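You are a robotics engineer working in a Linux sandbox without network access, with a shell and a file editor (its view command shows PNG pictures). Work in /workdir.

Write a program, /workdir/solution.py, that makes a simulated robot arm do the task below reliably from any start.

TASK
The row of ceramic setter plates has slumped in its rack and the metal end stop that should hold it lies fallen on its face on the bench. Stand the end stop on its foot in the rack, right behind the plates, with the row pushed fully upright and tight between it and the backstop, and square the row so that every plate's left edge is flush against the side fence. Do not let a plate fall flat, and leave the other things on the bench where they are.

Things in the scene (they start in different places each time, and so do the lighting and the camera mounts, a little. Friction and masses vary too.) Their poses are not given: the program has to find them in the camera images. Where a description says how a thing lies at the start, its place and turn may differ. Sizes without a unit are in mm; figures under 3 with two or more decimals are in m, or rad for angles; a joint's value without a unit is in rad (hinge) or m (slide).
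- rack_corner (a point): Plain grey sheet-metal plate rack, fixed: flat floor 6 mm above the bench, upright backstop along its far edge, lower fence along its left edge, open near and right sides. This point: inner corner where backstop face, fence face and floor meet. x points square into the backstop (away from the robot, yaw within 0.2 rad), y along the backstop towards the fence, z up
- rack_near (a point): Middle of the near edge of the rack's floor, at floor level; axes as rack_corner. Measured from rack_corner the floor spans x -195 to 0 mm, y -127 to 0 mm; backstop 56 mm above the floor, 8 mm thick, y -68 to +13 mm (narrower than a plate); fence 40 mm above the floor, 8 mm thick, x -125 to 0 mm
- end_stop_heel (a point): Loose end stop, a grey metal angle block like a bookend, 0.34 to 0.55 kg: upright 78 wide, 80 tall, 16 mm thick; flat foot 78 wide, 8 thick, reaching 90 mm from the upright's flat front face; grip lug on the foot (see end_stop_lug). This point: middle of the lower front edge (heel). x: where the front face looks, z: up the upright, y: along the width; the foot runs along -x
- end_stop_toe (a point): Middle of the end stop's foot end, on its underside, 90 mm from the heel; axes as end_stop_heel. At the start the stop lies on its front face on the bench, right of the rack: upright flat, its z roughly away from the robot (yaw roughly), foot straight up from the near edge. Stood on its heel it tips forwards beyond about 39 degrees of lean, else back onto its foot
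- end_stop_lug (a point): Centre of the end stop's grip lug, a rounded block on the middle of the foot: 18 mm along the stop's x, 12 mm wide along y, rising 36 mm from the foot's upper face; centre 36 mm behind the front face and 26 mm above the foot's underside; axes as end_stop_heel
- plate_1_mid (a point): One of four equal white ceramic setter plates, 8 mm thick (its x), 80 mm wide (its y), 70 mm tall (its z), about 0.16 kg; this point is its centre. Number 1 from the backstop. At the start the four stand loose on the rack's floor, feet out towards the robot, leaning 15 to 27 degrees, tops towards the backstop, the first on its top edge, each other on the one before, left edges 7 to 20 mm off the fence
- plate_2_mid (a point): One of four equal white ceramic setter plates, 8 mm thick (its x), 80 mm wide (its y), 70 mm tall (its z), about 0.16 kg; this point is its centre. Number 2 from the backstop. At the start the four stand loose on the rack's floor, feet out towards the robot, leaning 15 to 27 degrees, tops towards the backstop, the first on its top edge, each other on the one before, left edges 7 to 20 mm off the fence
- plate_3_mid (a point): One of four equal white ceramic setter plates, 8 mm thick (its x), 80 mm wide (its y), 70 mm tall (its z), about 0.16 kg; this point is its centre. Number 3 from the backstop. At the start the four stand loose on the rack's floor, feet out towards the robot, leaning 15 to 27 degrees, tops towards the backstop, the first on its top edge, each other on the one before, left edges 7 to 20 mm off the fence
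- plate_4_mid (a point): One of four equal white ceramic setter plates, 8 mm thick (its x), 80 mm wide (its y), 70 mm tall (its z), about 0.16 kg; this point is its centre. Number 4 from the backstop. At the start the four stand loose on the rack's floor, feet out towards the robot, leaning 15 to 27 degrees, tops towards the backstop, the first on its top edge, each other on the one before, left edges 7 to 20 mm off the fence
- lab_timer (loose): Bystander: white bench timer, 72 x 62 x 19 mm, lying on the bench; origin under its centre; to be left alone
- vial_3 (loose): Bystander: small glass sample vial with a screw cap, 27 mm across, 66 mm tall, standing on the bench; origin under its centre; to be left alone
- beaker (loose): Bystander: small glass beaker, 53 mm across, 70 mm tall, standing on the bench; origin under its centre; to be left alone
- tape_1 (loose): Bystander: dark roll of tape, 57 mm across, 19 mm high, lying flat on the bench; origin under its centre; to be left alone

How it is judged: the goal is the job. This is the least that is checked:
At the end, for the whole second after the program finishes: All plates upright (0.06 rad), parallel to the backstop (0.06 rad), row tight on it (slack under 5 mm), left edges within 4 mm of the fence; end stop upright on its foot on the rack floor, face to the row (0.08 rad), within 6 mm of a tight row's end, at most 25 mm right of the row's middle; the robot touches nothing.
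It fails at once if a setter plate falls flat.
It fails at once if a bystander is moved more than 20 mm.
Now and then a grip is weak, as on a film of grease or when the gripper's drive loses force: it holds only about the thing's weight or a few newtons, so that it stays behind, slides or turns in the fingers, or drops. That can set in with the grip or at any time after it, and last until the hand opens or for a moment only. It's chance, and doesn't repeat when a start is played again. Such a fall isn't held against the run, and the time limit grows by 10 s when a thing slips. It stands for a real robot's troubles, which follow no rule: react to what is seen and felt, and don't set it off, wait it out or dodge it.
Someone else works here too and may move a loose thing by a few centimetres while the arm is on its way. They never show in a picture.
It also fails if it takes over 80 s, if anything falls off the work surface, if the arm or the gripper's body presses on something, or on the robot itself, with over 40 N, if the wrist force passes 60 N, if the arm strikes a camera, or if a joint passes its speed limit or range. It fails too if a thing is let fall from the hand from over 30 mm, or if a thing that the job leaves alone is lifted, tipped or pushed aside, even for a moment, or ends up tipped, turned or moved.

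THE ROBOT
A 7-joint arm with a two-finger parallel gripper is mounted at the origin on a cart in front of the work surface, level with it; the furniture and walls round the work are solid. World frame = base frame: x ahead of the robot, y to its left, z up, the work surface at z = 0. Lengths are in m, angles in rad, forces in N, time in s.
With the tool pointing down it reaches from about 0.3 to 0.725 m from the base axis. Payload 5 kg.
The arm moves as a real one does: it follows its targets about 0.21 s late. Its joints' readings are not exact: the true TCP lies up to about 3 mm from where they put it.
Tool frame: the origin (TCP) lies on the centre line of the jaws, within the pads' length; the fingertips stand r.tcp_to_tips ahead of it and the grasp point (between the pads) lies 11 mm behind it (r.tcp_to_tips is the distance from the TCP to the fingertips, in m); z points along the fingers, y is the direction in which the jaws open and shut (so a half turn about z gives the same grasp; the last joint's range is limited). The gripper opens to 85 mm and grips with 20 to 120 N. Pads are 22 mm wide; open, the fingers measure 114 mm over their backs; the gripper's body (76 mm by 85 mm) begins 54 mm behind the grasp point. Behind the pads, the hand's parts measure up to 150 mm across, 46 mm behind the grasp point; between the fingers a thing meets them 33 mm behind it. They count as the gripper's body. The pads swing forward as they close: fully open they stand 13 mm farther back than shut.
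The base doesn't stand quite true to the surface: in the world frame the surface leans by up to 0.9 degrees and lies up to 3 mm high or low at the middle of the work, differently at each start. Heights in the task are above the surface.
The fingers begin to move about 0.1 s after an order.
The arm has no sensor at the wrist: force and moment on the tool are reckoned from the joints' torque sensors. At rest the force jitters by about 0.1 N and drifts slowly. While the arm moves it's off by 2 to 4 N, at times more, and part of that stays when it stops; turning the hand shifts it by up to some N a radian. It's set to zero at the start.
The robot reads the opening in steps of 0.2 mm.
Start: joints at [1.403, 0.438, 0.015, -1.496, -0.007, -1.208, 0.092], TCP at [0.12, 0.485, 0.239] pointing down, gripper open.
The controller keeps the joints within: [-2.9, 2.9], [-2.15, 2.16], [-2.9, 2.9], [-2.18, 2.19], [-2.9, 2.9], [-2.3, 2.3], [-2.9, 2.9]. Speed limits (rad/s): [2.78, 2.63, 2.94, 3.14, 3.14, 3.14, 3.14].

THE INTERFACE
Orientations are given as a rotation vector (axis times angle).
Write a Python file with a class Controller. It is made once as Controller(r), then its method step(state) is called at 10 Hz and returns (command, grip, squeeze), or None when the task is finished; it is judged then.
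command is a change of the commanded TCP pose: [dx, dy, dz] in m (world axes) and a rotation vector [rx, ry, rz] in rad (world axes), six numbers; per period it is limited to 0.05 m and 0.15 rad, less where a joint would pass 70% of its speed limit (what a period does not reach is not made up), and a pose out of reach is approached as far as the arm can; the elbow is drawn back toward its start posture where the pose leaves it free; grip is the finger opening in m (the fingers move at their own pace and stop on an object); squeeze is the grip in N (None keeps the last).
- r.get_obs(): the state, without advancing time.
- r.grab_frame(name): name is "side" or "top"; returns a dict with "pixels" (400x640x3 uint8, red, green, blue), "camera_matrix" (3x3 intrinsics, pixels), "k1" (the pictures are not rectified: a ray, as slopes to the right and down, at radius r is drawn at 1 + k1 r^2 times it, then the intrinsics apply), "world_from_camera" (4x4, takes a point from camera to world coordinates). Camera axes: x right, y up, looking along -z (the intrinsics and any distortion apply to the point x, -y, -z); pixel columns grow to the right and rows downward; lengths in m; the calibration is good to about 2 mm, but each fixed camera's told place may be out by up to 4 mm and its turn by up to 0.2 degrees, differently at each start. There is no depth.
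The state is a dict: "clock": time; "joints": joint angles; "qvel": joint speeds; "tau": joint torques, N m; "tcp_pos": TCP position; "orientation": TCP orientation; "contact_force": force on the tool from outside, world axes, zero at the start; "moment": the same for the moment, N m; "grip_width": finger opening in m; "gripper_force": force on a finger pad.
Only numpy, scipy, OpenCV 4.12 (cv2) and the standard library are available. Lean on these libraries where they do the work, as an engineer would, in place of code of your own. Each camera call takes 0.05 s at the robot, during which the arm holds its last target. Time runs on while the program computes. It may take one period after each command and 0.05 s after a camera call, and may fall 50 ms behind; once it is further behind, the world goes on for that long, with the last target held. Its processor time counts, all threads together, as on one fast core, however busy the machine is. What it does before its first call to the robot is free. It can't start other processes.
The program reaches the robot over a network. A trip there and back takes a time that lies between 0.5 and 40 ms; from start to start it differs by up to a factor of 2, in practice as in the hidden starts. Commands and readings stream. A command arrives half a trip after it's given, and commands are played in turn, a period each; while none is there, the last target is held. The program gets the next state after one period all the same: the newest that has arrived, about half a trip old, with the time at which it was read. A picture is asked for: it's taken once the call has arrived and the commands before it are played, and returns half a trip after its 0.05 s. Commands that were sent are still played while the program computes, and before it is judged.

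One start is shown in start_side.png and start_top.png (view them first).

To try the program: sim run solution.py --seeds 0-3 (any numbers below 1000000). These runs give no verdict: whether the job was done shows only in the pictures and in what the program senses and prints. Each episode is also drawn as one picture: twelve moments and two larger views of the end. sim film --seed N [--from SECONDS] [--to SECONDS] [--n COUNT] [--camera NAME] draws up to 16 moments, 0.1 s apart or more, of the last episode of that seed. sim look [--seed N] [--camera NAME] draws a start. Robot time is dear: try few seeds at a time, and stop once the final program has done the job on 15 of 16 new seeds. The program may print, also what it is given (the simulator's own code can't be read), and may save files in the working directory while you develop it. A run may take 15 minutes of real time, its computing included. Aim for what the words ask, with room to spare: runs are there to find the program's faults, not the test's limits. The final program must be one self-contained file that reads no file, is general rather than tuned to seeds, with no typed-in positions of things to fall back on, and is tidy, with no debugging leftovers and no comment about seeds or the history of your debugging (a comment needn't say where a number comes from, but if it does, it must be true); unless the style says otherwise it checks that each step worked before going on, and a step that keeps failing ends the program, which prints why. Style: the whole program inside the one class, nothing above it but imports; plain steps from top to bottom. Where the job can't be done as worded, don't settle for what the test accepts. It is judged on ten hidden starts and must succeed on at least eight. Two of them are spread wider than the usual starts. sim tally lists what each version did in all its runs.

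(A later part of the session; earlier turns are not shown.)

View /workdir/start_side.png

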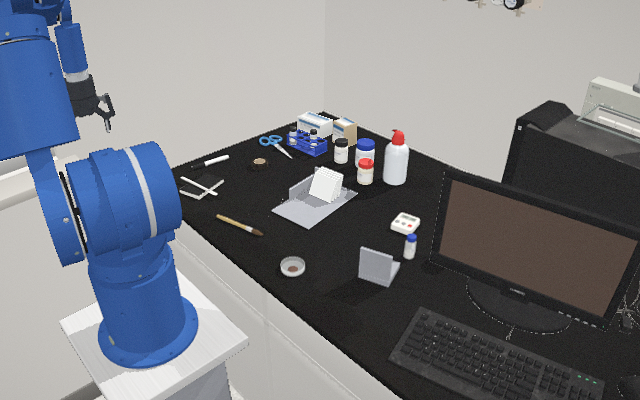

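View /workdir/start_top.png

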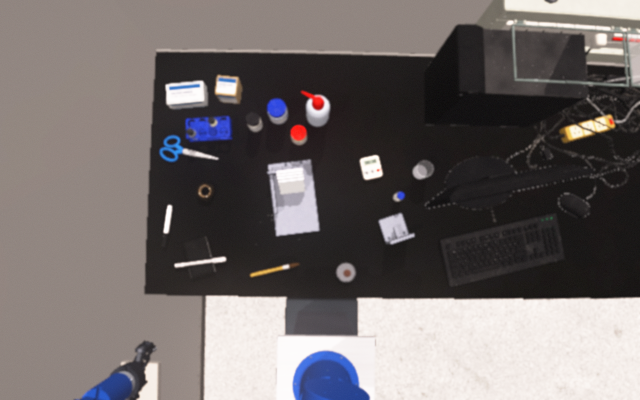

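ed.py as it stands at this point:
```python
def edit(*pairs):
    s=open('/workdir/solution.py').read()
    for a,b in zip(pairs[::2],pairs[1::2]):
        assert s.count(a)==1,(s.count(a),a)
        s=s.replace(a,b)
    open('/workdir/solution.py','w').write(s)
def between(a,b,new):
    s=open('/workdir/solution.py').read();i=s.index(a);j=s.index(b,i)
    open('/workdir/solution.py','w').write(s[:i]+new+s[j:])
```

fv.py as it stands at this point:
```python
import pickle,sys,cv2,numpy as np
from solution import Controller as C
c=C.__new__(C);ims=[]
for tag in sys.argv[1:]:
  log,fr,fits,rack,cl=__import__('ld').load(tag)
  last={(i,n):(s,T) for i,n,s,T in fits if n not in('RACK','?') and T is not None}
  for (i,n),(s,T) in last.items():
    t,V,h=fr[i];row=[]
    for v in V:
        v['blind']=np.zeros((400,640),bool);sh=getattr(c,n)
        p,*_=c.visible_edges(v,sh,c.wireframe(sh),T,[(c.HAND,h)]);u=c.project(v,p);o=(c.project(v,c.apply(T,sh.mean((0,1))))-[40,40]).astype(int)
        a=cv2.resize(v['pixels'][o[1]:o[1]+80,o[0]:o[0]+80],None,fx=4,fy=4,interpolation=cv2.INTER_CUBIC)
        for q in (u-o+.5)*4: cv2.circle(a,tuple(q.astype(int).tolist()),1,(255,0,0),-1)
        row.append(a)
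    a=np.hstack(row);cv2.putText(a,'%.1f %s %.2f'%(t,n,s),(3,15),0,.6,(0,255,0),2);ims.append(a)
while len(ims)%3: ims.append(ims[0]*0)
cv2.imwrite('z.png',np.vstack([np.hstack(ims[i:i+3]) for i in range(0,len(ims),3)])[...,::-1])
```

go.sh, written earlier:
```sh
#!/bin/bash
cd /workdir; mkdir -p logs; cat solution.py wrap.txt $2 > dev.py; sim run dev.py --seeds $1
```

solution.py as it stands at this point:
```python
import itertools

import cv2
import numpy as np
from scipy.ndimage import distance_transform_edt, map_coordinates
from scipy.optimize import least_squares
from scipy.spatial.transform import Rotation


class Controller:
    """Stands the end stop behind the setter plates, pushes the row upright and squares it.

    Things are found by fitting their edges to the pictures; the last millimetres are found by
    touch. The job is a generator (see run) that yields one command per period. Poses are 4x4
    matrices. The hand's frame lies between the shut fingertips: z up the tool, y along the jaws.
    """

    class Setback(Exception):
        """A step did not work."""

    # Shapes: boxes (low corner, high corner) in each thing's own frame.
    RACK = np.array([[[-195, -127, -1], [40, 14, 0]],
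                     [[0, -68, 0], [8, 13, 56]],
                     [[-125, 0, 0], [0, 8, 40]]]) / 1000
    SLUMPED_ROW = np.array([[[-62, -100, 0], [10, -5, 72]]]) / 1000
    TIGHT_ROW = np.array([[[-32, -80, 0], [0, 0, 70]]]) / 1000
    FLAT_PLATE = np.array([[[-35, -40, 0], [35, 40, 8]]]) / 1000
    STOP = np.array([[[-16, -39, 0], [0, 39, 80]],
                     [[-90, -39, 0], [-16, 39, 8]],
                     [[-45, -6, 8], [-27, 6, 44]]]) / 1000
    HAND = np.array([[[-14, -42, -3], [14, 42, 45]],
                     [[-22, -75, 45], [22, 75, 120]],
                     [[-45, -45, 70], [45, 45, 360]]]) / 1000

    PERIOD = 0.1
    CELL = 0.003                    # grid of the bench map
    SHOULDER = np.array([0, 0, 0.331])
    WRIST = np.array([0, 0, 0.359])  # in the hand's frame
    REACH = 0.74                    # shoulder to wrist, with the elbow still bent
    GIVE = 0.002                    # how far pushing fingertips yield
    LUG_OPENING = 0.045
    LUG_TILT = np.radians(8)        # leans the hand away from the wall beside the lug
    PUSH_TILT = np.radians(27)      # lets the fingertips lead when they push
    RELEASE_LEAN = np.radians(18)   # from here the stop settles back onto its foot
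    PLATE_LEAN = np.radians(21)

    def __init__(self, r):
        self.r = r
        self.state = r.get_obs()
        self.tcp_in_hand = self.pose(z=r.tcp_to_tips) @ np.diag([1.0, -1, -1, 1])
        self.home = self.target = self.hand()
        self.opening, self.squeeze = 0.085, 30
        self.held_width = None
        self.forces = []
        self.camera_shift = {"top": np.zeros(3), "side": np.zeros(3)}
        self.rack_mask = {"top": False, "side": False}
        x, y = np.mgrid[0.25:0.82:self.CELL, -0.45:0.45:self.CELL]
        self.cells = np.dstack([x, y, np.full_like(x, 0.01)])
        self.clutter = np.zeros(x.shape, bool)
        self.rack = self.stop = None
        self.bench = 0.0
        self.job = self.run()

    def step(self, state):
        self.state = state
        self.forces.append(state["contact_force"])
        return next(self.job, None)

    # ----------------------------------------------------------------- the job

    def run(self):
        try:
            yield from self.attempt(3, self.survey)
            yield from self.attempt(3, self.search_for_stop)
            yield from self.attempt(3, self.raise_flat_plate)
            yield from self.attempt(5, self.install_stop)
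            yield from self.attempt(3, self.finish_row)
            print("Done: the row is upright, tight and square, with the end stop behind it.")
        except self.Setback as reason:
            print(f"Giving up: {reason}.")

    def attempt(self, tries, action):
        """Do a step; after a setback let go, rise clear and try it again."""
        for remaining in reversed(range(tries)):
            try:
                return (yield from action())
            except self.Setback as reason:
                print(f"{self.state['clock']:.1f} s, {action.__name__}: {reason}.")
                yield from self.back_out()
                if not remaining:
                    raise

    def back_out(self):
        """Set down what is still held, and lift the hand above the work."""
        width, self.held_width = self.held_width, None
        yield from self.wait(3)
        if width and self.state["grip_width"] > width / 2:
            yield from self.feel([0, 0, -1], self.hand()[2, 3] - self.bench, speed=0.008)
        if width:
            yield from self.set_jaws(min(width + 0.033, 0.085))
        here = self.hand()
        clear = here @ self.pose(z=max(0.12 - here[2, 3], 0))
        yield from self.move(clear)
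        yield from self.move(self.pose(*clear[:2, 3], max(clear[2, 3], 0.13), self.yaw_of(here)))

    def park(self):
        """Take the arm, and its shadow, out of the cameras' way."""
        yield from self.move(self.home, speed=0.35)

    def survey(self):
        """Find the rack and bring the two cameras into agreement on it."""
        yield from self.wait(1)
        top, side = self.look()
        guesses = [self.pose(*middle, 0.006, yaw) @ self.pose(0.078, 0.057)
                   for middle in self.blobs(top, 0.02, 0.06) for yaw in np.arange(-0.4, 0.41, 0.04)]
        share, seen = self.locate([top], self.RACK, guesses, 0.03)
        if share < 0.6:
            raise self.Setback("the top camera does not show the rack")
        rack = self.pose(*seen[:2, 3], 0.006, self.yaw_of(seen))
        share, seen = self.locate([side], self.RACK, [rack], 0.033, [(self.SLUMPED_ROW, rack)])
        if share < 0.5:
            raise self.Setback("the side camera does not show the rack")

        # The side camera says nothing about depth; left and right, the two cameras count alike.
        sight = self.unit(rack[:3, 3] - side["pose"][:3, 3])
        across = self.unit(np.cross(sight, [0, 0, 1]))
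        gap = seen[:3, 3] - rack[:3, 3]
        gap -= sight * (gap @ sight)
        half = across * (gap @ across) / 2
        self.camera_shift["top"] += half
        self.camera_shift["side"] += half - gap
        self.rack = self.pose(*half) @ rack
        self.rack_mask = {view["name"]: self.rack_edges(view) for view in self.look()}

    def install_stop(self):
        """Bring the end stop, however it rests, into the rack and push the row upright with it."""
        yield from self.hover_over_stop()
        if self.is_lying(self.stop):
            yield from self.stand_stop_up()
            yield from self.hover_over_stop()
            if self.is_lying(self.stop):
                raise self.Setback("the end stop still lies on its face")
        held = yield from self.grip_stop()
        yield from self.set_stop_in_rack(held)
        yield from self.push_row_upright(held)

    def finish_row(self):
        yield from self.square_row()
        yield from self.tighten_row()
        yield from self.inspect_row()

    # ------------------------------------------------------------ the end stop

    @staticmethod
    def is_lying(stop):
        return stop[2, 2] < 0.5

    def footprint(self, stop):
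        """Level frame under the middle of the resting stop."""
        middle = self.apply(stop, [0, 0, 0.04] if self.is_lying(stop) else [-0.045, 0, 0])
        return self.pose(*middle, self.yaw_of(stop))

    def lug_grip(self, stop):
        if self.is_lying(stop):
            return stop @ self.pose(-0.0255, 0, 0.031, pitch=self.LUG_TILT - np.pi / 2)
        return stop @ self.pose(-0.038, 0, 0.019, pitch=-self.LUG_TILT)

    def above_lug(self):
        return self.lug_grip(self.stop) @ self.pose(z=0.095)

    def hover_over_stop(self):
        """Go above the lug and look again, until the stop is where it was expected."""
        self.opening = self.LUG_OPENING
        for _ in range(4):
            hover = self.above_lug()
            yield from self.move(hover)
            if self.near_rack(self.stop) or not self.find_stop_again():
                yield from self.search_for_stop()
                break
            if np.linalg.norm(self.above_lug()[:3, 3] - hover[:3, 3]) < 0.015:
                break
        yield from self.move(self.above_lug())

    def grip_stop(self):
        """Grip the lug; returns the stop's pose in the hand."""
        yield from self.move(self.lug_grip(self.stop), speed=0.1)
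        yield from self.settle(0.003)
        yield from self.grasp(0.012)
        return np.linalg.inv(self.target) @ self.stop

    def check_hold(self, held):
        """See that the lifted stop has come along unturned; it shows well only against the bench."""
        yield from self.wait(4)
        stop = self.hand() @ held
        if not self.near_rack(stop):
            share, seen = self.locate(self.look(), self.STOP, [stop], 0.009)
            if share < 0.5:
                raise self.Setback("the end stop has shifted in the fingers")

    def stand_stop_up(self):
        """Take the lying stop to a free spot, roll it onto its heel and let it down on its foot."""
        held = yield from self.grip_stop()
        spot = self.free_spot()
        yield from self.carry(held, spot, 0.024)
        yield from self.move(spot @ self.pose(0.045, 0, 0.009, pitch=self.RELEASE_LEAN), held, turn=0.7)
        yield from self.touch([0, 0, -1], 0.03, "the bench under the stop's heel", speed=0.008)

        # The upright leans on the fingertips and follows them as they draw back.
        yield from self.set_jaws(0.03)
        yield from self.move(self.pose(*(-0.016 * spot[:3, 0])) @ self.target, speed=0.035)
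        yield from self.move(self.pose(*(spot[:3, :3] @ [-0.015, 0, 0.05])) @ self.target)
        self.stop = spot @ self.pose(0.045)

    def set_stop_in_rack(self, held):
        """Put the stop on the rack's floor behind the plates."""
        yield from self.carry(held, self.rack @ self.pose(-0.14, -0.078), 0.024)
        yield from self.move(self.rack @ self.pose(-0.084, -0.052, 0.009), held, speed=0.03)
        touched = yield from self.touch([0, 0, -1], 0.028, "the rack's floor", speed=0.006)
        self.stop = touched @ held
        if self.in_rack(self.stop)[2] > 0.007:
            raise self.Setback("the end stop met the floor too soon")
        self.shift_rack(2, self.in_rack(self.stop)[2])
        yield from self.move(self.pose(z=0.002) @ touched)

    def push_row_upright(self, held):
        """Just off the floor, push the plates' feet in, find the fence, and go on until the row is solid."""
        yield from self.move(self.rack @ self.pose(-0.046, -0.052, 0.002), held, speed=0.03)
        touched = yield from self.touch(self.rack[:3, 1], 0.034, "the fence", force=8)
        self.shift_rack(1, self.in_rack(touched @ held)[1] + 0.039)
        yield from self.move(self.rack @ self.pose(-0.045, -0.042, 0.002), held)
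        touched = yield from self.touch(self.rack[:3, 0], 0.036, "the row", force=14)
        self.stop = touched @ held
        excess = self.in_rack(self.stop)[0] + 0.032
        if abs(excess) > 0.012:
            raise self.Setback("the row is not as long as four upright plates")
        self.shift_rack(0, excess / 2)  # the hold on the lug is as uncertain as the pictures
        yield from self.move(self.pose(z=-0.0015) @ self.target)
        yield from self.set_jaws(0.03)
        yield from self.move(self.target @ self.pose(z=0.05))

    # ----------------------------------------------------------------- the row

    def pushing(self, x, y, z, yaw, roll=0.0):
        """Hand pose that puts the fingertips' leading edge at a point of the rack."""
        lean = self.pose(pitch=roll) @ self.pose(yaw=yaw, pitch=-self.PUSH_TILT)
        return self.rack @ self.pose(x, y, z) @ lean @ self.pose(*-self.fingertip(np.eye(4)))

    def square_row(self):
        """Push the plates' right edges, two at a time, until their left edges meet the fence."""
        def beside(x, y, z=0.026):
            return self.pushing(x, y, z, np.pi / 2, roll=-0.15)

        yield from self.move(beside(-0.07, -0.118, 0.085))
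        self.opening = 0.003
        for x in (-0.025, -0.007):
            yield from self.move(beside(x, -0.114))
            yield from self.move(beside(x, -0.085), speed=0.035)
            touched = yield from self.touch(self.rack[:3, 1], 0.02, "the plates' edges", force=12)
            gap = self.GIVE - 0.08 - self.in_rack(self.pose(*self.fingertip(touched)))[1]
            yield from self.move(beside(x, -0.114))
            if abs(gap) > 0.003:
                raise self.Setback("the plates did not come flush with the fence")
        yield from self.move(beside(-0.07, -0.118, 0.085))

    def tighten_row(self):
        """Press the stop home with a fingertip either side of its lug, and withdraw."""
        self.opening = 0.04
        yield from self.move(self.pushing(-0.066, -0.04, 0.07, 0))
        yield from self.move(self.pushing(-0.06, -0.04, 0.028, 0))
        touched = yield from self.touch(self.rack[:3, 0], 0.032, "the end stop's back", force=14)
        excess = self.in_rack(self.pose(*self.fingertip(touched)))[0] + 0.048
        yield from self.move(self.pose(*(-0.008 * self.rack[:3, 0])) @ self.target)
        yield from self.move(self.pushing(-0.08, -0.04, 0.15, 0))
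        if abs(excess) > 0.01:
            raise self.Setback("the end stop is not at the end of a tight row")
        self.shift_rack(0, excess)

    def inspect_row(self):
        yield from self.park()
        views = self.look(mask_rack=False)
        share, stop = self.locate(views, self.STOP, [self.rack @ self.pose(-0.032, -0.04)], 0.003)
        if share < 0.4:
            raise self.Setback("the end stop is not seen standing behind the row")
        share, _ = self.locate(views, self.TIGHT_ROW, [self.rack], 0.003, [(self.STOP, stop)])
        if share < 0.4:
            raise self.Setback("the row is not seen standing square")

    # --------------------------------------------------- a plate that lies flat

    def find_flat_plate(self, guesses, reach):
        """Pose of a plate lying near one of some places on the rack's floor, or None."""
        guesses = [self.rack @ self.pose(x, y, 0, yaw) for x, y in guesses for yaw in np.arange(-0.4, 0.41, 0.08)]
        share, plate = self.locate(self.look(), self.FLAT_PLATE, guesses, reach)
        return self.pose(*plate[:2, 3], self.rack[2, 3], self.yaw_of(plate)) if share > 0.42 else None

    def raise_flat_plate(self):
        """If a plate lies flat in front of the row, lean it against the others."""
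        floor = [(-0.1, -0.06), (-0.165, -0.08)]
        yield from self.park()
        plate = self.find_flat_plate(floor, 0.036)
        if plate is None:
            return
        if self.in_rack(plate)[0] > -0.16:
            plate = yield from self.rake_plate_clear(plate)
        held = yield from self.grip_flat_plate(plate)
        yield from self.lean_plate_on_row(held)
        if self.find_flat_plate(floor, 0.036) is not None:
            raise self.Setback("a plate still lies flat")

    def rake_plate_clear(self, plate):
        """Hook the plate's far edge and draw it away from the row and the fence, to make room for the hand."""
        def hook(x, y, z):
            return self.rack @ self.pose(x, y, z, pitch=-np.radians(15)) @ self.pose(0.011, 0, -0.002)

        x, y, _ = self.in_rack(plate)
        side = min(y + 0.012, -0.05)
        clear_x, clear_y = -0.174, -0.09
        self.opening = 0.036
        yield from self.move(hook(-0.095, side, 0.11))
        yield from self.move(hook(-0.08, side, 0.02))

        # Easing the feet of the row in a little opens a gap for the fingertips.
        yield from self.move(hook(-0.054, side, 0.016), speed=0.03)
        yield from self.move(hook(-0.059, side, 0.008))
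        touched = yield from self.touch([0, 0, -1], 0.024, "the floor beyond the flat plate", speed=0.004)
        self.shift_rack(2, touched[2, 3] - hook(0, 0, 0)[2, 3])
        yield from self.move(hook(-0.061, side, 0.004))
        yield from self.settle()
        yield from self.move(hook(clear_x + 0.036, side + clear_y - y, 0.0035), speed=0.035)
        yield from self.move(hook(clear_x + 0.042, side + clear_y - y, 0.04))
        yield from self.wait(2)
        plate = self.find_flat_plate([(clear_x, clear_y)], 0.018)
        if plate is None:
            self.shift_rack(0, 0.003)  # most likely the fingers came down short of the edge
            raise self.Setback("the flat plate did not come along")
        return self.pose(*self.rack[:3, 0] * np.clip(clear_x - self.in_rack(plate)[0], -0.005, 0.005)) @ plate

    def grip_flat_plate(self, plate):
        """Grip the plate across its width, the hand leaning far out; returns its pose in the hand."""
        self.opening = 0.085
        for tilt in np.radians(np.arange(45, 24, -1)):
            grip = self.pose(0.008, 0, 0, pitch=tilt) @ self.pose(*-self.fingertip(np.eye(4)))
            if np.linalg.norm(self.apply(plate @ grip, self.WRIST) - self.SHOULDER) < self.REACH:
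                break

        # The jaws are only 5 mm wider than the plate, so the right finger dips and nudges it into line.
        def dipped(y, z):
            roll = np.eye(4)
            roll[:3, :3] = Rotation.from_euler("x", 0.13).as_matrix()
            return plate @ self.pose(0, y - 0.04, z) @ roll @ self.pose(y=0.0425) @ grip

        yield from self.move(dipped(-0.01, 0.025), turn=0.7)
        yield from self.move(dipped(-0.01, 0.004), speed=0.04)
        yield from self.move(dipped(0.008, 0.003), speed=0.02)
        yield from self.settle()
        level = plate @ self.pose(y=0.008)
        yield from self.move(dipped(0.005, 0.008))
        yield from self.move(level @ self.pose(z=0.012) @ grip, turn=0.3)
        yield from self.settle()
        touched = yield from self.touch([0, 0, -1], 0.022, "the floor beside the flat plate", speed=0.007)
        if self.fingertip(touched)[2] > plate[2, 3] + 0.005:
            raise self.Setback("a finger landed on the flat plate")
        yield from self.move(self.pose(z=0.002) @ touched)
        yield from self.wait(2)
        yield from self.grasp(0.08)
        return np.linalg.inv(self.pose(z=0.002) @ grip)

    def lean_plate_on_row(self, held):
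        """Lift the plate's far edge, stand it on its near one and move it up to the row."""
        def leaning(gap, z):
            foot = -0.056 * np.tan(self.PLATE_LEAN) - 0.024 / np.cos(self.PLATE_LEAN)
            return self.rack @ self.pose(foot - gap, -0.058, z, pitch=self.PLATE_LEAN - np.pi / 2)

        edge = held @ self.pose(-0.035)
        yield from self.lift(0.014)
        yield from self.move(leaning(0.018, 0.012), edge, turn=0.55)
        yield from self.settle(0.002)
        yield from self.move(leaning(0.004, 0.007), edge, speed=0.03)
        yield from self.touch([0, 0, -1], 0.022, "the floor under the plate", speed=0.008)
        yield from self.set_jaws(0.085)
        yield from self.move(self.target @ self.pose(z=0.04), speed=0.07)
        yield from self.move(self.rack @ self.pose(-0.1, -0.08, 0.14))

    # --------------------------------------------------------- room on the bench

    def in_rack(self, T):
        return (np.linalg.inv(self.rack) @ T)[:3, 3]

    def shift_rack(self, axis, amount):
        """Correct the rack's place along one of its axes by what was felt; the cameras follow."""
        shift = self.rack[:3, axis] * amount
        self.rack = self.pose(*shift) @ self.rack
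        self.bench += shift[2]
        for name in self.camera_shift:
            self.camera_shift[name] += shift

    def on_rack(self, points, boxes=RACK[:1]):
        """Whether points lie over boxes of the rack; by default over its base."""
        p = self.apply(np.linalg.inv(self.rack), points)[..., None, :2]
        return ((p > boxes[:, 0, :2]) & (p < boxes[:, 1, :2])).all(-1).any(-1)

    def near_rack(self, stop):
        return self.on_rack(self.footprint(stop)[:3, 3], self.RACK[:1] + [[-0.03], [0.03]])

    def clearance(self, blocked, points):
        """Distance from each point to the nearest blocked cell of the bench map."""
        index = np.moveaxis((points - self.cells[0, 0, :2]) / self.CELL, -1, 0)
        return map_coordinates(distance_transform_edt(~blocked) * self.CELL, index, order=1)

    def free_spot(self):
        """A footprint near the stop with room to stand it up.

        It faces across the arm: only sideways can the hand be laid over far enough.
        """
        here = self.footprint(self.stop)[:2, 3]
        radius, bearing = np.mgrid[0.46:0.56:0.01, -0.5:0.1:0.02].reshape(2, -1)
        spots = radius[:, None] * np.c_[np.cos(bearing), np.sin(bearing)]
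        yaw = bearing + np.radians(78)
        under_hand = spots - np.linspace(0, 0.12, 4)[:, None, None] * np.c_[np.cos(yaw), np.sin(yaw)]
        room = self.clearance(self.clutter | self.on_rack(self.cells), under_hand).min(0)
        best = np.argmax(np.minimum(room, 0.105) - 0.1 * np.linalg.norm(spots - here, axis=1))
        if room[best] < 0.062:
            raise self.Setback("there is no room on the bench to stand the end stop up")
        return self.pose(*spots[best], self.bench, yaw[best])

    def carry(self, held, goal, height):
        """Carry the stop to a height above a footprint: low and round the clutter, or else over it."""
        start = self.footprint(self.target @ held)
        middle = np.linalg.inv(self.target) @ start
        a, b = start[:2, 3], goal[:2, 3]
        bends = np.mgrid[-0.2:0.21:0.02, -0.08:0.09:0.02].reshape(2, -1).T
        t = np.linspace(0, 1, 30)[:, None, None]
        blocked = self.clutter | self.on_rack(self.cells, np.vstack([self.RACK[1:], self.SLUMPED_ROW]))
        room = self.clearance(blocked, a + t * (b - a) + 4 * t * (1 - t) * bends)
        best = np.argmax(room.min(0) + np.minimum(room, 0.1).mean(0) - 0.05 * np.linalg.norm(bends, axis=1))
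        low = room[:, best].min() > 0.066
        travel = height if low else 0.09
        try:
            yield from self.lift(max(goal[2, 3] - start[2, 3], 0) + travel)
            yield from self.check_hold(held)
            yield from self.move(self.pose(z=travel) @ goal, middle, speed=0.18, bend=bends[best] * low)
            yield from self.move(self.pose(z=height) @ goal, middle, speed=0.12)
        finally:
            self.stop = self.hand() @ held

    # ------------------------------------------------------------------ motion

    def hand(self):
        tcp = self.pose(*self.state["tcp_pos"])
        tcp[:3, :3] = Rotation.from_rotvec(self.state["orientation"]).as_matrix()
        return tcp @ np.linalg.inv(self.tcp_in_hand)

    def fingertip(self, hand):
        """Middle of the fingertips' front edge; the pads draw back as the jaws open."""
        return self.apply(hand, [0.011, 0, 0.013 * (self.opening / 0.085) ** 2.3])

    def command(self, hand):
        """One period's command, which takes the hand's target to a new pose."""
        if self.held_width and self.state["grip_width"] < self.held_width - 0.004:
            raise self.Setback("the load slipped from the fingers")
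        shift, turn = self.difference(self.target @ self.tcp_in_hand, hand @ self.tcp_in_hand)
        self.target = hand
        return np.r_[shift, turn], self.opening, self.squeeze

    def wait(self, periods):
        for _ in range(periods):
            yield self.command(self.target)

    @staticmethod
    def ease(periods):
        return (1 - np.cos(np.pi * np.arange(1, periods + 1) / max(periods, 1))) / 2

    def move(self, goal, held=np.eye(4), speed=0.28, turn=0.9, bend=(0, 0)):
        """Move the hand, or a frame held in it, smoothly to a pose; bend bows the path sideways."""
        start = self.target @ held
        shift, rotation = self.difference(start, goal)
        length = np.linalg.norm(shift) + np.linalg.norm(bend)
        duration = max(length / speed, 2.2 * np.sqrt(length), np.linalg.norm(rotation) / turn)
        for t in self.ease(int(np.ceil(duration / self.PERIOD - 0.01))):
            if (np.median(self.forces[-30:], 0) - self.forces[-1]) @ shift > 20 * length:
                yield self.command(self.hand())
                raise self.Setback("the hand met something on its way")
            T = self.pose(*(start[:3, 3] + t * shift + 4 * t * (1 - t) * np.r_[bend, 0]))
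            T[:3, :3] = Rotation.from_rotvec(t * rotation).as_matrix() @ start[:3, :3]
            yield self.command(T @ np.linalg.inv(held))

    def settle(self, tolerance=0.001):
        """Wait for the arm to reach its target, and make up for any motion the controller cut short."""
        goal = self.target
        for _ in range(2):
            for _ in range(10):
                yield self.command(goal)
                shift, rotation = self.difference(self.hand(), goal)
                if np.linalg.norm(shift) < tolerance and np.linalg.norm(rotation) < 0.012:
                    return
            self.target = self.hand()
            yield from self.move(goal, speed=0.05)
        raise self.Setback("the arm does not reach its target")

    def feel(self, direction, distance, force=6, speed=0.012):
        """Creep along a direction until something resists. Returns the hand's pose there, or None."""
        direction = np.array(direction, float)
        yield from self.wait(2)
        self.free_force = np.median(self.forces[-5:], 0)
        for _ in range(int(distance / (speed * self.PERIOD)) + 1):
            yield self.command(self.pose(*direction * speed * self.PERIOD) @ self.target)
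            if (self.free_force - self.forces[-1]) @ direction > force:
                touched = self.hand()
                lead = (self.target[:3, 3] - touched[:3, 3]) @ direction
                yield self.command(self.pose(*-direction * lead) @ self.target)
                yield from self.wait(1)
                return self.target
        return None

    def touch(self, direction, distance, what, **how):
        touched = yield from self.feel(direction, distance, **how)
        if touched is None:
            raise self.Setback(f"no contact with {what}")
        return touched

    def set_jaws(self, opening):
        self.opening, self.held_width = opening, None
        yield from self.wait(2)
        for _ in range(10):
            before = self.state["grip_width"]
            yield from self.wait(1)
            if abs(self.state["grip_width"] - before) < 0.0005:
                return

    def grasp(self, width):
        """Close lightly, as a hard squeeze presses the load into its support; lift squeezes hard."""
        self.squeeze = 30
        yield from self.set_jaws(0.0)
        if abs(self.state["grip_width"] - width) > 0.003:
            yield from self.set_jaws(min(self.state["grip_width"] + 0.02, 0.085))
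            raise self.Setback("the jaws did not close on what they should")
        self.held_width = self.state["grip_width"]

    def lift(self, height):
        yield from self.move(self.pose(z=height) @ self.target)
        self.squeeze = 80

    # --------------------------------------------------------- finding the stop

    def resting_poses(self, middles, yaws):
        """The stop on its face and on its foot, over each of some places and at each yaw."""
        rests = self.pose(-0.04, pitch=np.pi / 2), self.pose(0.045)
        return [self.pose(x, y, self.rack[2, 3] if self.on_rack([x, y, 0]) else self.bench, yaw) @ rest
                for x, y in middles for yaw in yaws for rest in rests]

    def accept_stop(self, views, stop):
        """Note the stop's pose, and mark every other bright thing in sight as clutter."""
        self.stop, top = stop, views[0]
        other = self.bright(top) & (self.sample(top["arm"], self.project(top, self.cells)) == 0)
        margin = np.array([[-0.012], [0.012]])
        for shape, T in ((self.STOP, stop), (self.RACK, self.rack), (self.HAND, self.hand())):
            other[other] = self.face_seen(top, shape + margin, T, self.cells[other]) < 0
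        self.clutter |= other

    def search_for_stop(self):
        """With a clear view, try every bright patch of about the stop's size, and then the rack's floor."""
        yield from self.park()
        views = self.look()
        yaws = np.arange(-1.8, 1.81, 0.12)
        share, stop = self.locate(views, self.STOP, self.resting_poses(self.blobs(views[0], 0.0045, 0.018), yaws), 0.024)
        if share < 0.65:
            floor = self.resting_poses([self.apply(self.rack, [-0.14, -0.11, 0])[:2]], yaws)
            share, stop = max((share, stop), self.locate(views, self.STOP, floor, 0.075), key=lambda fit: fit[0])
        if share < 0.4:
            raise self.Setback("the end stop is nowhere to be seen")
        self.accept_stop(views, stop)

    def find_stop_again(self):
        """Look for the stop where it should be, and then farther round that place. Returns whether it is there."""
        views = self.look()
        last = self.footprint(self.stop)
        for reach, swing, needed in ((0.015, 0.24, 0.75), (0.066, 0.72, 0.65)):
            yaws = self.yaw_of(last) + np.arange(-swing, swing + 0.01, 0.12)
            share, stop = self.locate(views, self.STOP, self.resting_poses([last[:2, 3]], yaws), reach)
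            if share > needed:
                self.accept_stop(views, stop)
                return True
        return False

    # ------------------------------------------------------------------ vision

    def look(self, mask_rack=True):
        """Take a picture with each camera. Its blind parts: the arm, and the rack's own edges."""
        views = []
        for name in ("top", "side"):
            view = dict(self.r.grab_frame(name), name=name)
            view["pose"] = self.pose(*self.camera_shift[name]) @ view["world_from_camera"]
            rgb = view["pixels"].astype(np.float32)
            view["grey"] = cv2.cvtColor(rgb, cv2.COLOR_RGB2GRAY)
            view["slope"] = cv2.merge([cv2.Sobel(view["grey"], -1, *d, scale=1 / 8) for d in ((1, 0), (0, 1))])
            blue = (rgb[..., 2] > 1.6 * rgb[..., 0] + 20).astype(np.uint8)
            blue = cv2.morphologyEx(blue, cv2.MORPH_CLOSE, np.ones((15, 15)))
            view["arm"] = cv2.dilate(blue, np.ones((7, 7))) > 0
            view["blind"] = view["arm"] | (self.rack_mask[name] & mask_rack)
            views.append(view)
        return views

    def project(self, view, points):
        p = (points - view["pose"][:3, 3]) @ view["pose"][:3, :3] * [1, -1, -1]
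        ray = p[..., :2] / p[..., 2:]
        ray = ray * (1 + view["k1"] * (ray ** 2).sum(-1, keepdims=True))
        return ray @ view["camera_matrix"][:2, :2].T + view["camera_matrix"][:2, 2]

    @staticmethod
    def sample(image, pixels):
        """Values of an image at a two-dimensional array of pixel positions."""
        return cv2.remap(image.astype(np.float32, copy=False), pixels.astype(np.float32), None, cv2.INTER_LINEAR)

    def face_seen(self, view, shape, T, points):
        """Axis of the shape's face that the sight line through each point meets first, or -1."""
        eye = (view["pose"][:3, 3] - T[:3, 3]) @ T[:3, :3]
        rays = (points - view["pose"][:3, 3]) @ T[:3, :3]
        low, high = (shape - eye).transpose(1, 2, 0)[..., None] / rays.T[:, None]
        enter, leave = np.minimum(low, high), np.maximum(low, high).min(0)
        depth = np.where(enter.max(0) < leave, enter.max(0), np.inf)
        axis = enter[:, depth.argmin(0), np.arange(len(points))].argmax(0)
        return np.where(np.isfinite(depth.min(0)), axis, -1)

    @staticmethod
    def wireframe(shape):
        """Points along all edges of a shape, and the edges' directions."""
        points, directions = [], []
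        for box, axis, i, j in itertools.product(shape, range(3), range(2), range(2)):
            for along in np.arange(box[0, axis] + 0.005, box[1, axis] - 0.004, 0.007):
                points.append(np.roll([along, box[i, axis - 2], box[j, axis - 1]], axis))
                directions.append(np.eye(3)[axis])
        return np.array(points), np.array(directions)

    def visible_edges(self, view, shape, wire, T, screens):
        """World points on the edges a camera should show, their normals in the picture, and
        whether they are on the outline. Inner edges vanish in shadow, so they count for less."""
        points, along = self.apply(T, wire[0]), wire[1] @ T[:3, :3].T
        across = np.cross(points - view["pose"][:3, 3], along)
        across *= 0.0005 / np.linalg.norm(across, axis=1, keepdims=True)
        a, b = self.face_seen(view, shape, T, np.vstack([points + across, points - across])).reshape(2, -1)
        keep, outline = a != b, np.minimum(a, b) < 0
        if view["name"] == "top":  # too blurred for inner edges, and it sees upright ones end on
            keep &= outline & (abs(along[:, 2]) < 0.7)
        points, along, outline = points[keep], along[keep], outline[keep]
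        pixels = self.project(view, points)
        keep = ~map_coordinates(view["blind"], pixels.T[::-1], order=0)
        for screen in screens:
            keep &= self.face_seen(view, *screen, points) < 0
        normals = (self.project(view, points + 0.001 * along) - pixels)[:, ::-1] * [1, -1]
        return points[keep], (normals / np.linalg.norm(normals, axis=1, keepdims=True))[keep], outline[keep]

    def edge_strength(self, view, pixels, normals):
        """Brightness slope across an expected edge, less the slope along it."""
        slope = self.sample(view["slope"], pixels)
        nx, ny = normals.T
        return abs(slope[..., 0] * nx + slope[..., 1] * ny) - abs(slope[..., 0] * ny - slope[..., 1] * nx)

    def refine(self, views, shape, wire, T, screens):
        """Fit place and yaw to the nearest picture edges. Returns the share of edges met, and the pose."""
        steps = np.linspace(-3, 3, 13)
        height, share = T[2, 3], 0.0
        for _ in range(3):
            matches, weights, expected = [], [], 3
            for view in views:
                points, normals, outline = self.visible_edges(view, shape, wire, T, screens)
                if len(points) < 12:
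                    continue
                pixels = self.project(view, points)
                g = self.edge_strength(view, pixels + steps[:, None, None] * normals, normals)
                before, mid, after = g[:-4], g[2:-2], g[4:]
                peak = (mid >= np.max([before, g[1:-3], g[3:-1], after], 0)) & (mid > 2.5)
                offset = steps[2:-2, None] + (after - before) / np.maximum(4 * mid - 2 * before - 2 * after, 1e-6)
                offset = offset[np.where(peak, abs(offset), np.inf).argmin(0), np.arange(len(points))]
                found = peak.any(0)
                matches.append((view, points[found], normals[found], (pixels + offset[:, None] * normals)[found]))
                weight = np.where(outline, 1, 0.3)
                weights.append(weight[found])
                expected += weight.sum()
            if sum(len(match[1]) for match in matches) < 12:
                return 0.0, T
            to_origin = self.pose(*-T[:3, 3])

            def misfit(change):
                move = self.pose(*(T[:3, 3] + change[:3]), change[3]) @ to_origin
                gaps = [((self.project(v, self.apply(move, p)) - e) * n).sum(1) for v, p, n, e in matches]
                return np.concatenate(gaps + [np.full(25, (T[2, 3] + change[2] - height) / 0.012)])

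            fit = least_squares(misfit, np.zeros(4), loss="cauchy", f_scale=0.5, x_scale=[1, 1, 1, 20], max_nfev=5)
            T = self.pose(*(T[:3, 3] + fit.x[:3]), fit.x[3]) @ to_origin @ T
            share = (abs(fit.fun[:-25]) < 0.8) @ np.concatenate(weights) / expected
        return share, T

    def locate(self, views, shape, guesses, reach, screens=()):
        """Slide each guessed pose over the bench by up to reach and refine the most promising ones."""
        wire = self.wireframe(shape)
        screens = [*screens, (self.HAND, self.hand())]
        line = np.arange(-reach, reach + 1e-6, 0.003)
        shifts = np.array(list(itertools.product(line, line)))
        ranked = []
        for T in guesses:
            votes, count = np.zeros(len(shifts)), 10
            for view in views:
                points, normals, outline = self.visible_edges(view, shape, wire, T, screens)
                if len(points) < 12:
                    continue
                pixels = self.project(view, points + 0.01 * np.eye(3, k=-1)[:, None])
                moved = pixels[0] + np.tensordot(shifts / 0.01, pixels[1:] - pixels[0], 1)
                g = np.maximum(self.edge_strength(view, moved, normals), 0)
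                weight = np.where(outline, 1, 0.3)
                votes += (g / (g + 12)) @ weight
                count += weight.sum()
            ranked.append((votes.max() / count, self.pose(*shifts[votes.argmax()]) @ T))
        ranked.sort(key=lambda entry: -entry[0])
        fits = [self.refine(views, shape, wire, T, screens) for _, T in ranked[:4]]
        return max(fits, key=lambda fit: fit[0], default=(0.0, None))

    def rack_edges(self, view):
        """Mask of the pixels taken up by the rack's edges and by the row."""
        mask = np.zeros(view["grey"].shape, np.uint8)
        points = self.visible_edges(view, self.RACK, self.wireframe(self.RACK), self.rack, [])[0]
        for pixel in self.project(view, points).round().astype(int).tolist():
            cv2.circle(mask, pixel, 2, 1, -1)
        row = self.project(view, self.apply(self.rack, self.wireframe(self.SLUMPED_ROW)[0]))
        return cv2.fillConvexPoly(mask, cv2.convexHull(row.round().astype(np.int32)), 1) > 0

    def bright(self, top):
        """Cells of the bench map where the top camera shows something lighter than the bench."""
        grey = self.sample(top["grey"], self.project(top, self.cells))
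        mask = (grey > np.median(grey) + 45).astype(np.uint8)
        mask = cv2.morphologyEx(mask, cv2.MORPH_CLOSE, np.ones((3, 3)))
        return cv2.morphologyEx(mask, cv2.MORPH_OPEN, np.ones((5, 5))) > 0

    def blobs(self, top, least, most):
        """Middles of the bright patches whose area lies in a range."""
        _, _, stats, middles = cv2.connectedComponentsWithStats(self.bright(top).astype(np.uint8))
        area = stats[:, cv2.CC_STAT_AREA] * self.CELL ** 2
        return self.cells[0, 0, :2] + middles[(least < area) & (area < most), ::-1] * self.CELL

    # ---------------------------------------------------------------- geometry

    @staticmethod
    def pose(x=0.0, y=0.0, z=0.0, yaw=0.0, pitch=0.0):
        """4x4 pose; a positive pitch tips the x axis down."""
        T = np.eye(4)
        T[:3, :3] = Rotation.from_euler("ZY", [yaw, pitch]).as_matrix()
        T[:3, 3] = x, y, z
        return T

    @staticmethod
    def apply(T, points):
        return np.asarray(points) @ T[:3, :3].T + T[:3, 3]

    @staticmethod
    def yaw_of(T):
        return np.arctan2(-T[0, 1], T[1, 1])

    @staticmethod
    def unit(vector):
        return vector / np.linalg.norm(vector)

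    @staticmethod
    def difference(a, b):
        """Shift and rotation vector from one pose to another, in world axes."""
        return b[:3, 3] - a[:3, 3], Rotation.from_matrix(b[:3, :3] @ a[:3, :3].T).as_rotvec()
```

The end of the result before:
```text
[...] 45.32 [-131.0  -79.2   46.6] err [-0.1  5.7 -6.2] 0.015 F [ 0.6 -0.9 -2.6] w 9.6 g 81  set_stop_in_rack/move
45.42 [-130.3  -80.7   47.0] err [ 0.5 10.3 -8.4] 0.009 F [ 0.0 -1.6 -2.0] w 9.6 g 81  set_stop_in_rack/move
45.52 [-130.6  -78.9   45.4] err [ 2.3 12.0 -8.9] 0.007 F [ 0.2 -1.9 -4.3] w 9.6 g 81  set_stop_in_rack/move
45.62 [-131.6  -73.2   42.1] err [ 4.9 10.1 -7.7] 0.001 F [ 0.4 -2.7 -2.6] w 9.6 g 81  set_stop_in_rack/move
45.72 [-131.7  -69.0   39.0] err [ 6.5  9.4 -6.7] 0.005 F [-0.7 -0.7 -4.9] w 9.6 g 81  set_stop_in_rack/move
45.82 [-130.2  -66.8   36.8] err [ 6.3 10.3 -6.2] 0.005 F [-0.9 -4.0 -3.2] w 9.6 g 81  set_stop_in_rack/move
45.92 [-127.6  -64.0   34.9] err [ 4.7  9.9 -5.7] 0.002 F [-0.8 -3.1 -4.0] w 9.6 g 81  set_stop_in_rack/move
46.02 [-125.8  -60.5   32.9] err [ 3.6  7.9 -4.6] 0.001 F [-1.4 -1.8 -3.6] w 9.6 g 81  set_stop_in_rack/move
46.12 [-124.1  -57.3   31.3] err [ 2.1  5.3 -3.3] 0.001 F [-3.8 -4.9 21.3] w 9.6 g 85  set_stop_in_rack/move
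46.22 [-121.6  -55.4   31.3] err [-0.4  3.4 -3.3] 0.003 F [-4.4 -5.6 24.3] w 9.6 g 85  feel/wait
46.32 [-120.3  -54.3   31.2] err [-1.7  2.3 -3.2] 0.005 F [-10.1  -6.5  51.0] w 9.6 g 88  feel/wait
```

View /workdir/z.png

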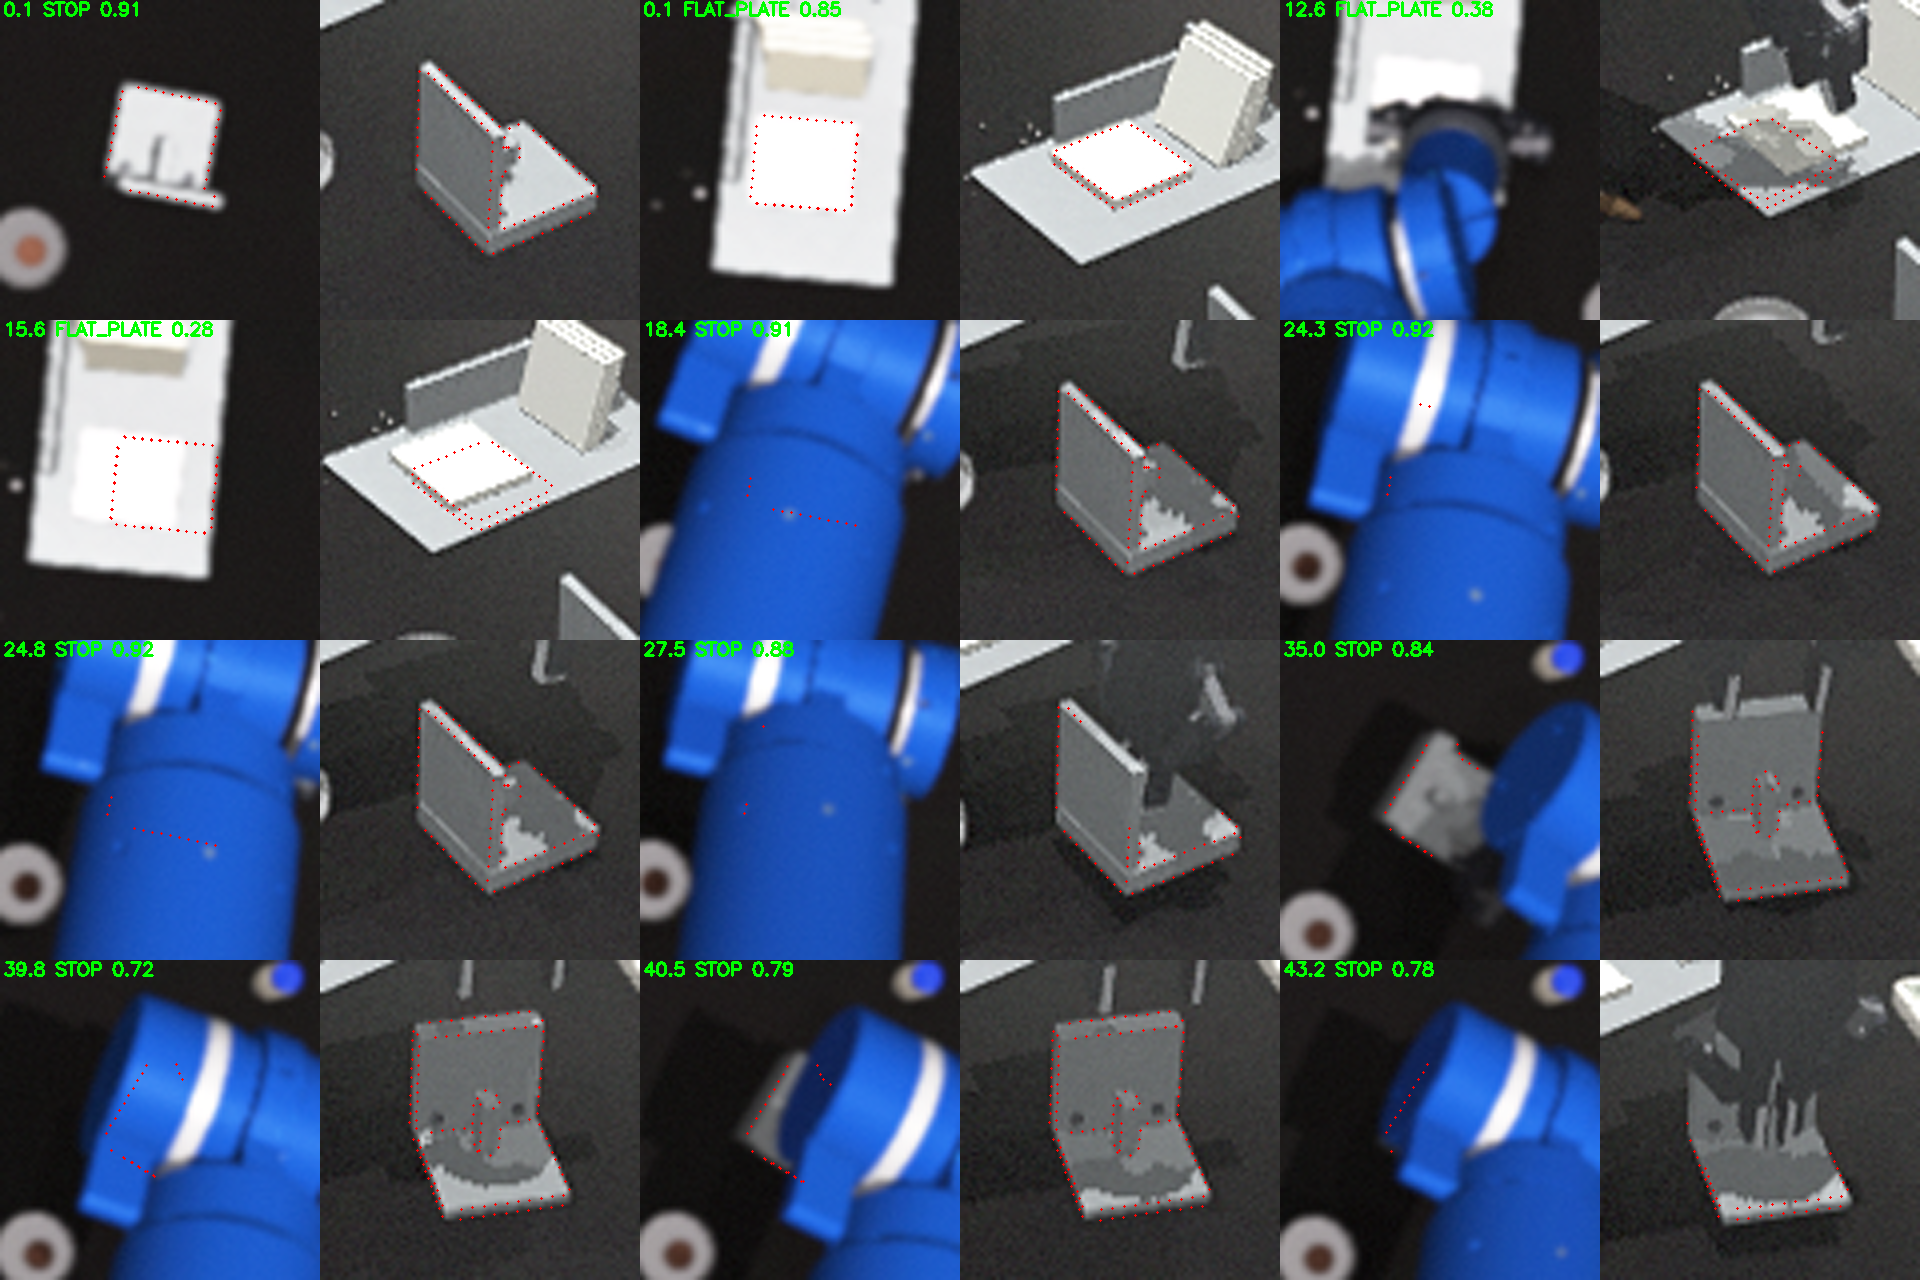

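```bash
cd /workdir; python3 - <<'E'
from ed import *
between("        for t in self.ease(int(","            T = self.pose(*(start",'''        limit = max(15, np.linalg.norm(self.strain()) + 10)
        for t in self.ease(int(np.ceil(duration / self.PERIOD - 0.01))):
            yield from self.guard(limit)
''')
between("    def settle(","    def feel(",'''    def strain(self):
        """Force on the hand beyond its slowly drifting reading."""
        return self.forces[-1] - np.median(self.forces[-30:], 0)

    def guard(self, limit):
        """Give way to a force that was not expected."""
        if np.linalg.norm(self.strain()) > limit:
            away = self.pose(*0.008 * self.unit(self.strain())) @ self.hand()
            while not np.allclose(self.target, away):
                yield self.command(away)
            raise self.Setback("the hand met something on its way")

    def settle(self, tolerance=0.0012):
        """Wait for the arm to reach its target, and make up for any motion the controller cut short."""
        goal = self.target
        for _ in range(8):
            yield from self.guard(15)
            yield self.command(goal)
            gap, angle = np.linalg.norm(self.difference(self.hand(), goal), axis=1)
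            if gap < tolerance and angle < 0.012:
                return
        if gap > 0.005 or angle > 0.02:
            yield from self.guard(6)
            self.target = self.hand()
            yield from self.move(goal, speed=0.05)
            yield from self.wait(4)

''')
between("        shift, turn = self.difference(self.target @","    def wait(",'''        tcp = self.target @ self.tcp_in_hand
        change = np.concatenate(self.difference(tcp, hand @ self.tcp_in_hand))
        change /= max(1, np.linalg.norm(change[:3]) / 0.049, np.linalg.norm(change[3:]) / 0.149)
        tcp[:3, 3] += change[:3]
        tcp[:3, :3] = Rotation.from_rotvec(change[3:]).as_matrix() @ tcp[:3, :3]
        self.target = tcp @ np.linalg.inv(self.tcp_in_hand)
        return change, self.opening, self.squeeze

''')
edit("takes the hand's target to a new pose.","takes the hand's target as far towards a pose as is allowed.",
"self.move(self.home, speed=0.35)","self.move(self.home)","speed=0.28, turn=0.9","speed=0.3, turn=0.94",
"    def set_jaws(self",'''    def draw_off(self, direction, gap):
        """Leave a contact by a small gap. The joints stick, so pull farther until the hand moves."""
        contact, direction = self.target, np.array(direction, float)
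        for extra in np.arange(0.004, 0.01, 0.001):
            yield self.command(self.pose(*direction * (gap + extra)) @ contact)
            if (self.hand()[:3, 3] - contact[:3, 3]) @ direction > 0.0004 or self.strain() @ direction < 3:
                break
        yield self.command(self.pose(*direction * gap) @ contact)

    def set_jaws(self''',
"                yield from self.wait(1)\n                return self.target","                return self.target",
"self.free_force = np.median","free = np.median","(self.free_force - self.forces[-1])","(free - self.forces[-1])",
"        yield from self.move(self.pose(z=0.002) @ touched)\n\n","        yield from self.draw_off([0, 0, 1], 0.002)\n\n",
"        yield from self.move(self.pose(z=0.002) @ touched)\n        yield from self.wait(2)\n","        yield from self.draw_off([0, 0, 1], 0.002)\n        yield from self.wait(2)\n        yield from self.settle()\n",
"        yield from self.move(self.rack @ self.pose(-0.045, -0.042, 0.002), held)\n","        yield from self.draw_off(-self.rack[:3, 1], 0.0025)\n        yield from self.wait(1)\n",
"        yield from self.move(hook(-0.061, side, 0.004))\n","        yield from self.draw_off([0, 0, 1], 0.003)\n        yield from self.wait(2)\n",
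'''        self.opening = 0.036
        yield from self.move(hook(-0.095, side, 0.11))
''','''
        # The end of the fence tells how far away the rack really is.
        self.opening = 0.006
        yield from self.move(self.pushing(-0.145, 0.004, 0.11, tilt=tilt))
        yield from self.move(self.pushing(-0.138, 0.004, 0.028, tilt=tilt))
        touched = yield from self.touch(self.rack[:3, 0], 0.03, "the end of the fence")
        self.shift_rack(0, self.tip_in_rack(touched)[0] + 0.125)
        yield from self.move(self.pushing(-0.134, 0.004, 0.028, tilt=tilt))
        yield from self.move(self.pushing(-0.132, side, 0.03, tilt=tilt))
        self.opening = 0.036
''',
'''        def hook(x, y, z):
            return self.rack @ self.pose(x, y, z, pitch=-np.radians(15))''','''        tilt = np.radians(15)

        def hook(x, y, z):
            return self.rack @ self.pose(x, y, z, pitch=-tilt)''',
"hook(-0.054, side, 0.016)","hook(-0.056, side, 0.016)","hook(-0.059, side, 0.008)","hook(-0.0615, side, 0.008)","hook(-0.08, side, 0.02)","hook(-0.074, side, 0.02)",
"            self.shift_rack(0, 0.003)  # most likely the fingers came down short of the edge\n","",
"        return self.pose(*self.rack[:3, 0] * np.clip(clear_x - self.in_rack(plate)[0], -0.005, 0.005)) @ plate\n","        return plate\n",
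"def pushing(self, x, y, z, yaw, roll=0.0)","def pushing(self, x, y, z, yaw=0.0, tilt=PUSH_TILT, roll=0.0)","pitch=-self.PUSH_TILT)","pitch=-tilt)",
"self.in_rack(self.pose(*self.fingertip(touched)))[1]","self.tip_in_rack(touched)[1]","self.in_rack(self.pose(*self.fingertip(touched)))[0]","self.tip_in_rack(touched)[0]",
"    def shift_rack(self",'''    def tip_in_rack(self, hand):
        return self.fingertip(np.linalg.inv(self.rack) @ hand)

    def shift_rack(self''',
"0.07, 0))","0.07))","0.028, 0))","0.028))","0.15, 0))","0.15))",
"def edge_strength(self, view, pixels","def edge_strength(self, slopes, pixels",'self.sample(view["slope"], pixels)',"self.sample(slopes, pixels)",
"self.edge_strength(view, pixels +",'self.edge_strength(view["slope"], pixels +',"self.edge_strength(view, moved",'self.edge_strength(view["open_slope"], moved',
"& mask_rack)\n",'& mask_rack)\n            view["open_slope"] = view["slope"] * ~view["blind"][..., None]\n',
"g / (g + 12)","g / (g + 7)")
E
./go.sh 7; python3 fv.py 0.47453
```

```text
seed 7: stopped at 5.31 s: the program stopped with an error, or used up its computing time (5.31 s, 0.46 s of it while the program computed)
  peaks (forces smoothed over 0.04 s; joint_speed as a share of its limit): {'wrist_N': 24.58, 'joint_speed': 0.25}
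  printed:
    Traceback (most recent call last):
      File "/workdir/dev.py", line 819, in step
        c=super().step(st);s.log.append((st,s.hand(),s.target,s.where()))
      File "/workdir/dev.py", line 67, in step
        return next(self.job, None)
      File "/workdir/dev.py", line 75, in run
        yield from self.attempt(3, self.raise_flat_plate)
      File "/workdir/dev.py", line 86, in attempt
        return (yield from action())
                ^^^^^^^^^^^^^^^^^^^
      File "/workdir/dev.py", line 305, in raise_flat_plate
        plate = yield from self.rake_plate_clear(plate)
                ^^^^^^^^^^^^^^^^^^^^^^^^^^^^^^^^^^^^^^^
      File "/workdir/dev.py", line 326, in rake_plate_clear
        touched = yield from self.touch(self.rack[:3, 0], 0.03, "the end of the fence")
                  ^^^^^^^^^^^^^^^^^^^^^^^^^^^^^^^^^^^^^^^^^^^^^^^^^^^^^^^^^^^^^^^^^^^^^
      File "/workdir/dev.py", line 547, in touch
        touched = yield from self.feel(direction, distance, **how)
                  ^^^^^^^^^^^^^^^^^^^^^^^^^^^^^^^^^^^^^^^^^^^^^^^^
      File "/workdir/dev.py", line 839, in feel
        s.P('feel',np.array(d),None if T is None else 'after %.1f'%((T[:3,3]-p)@d*1000),'tip',s.in_rack(s.pose(*s.fingertip(s.target)))*1000,'F',(s.free_force-np.array(s.forces[-6:]))@d)
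                                                                                                                                                  ^^^^^^^^^^^^
    AttributeError: 'Controller' object has no attribute 'free_force'
      0.1   see STOP 0.91 [ 402.7 -160.3   -3.3] yaw -0.22 lying rack [-220.1 -326.8   -9.3] -0.110
      0.1   see FLAT_PLATE 0.84 [548.6 102.7   5.6] yaw -0.10  rack [-103.9  -49.4   -0.4] 0.013
    logs/0.47453.pkl
seed 7 drawn, picture: /workdir/pics/film_34_7.png
1 run
```

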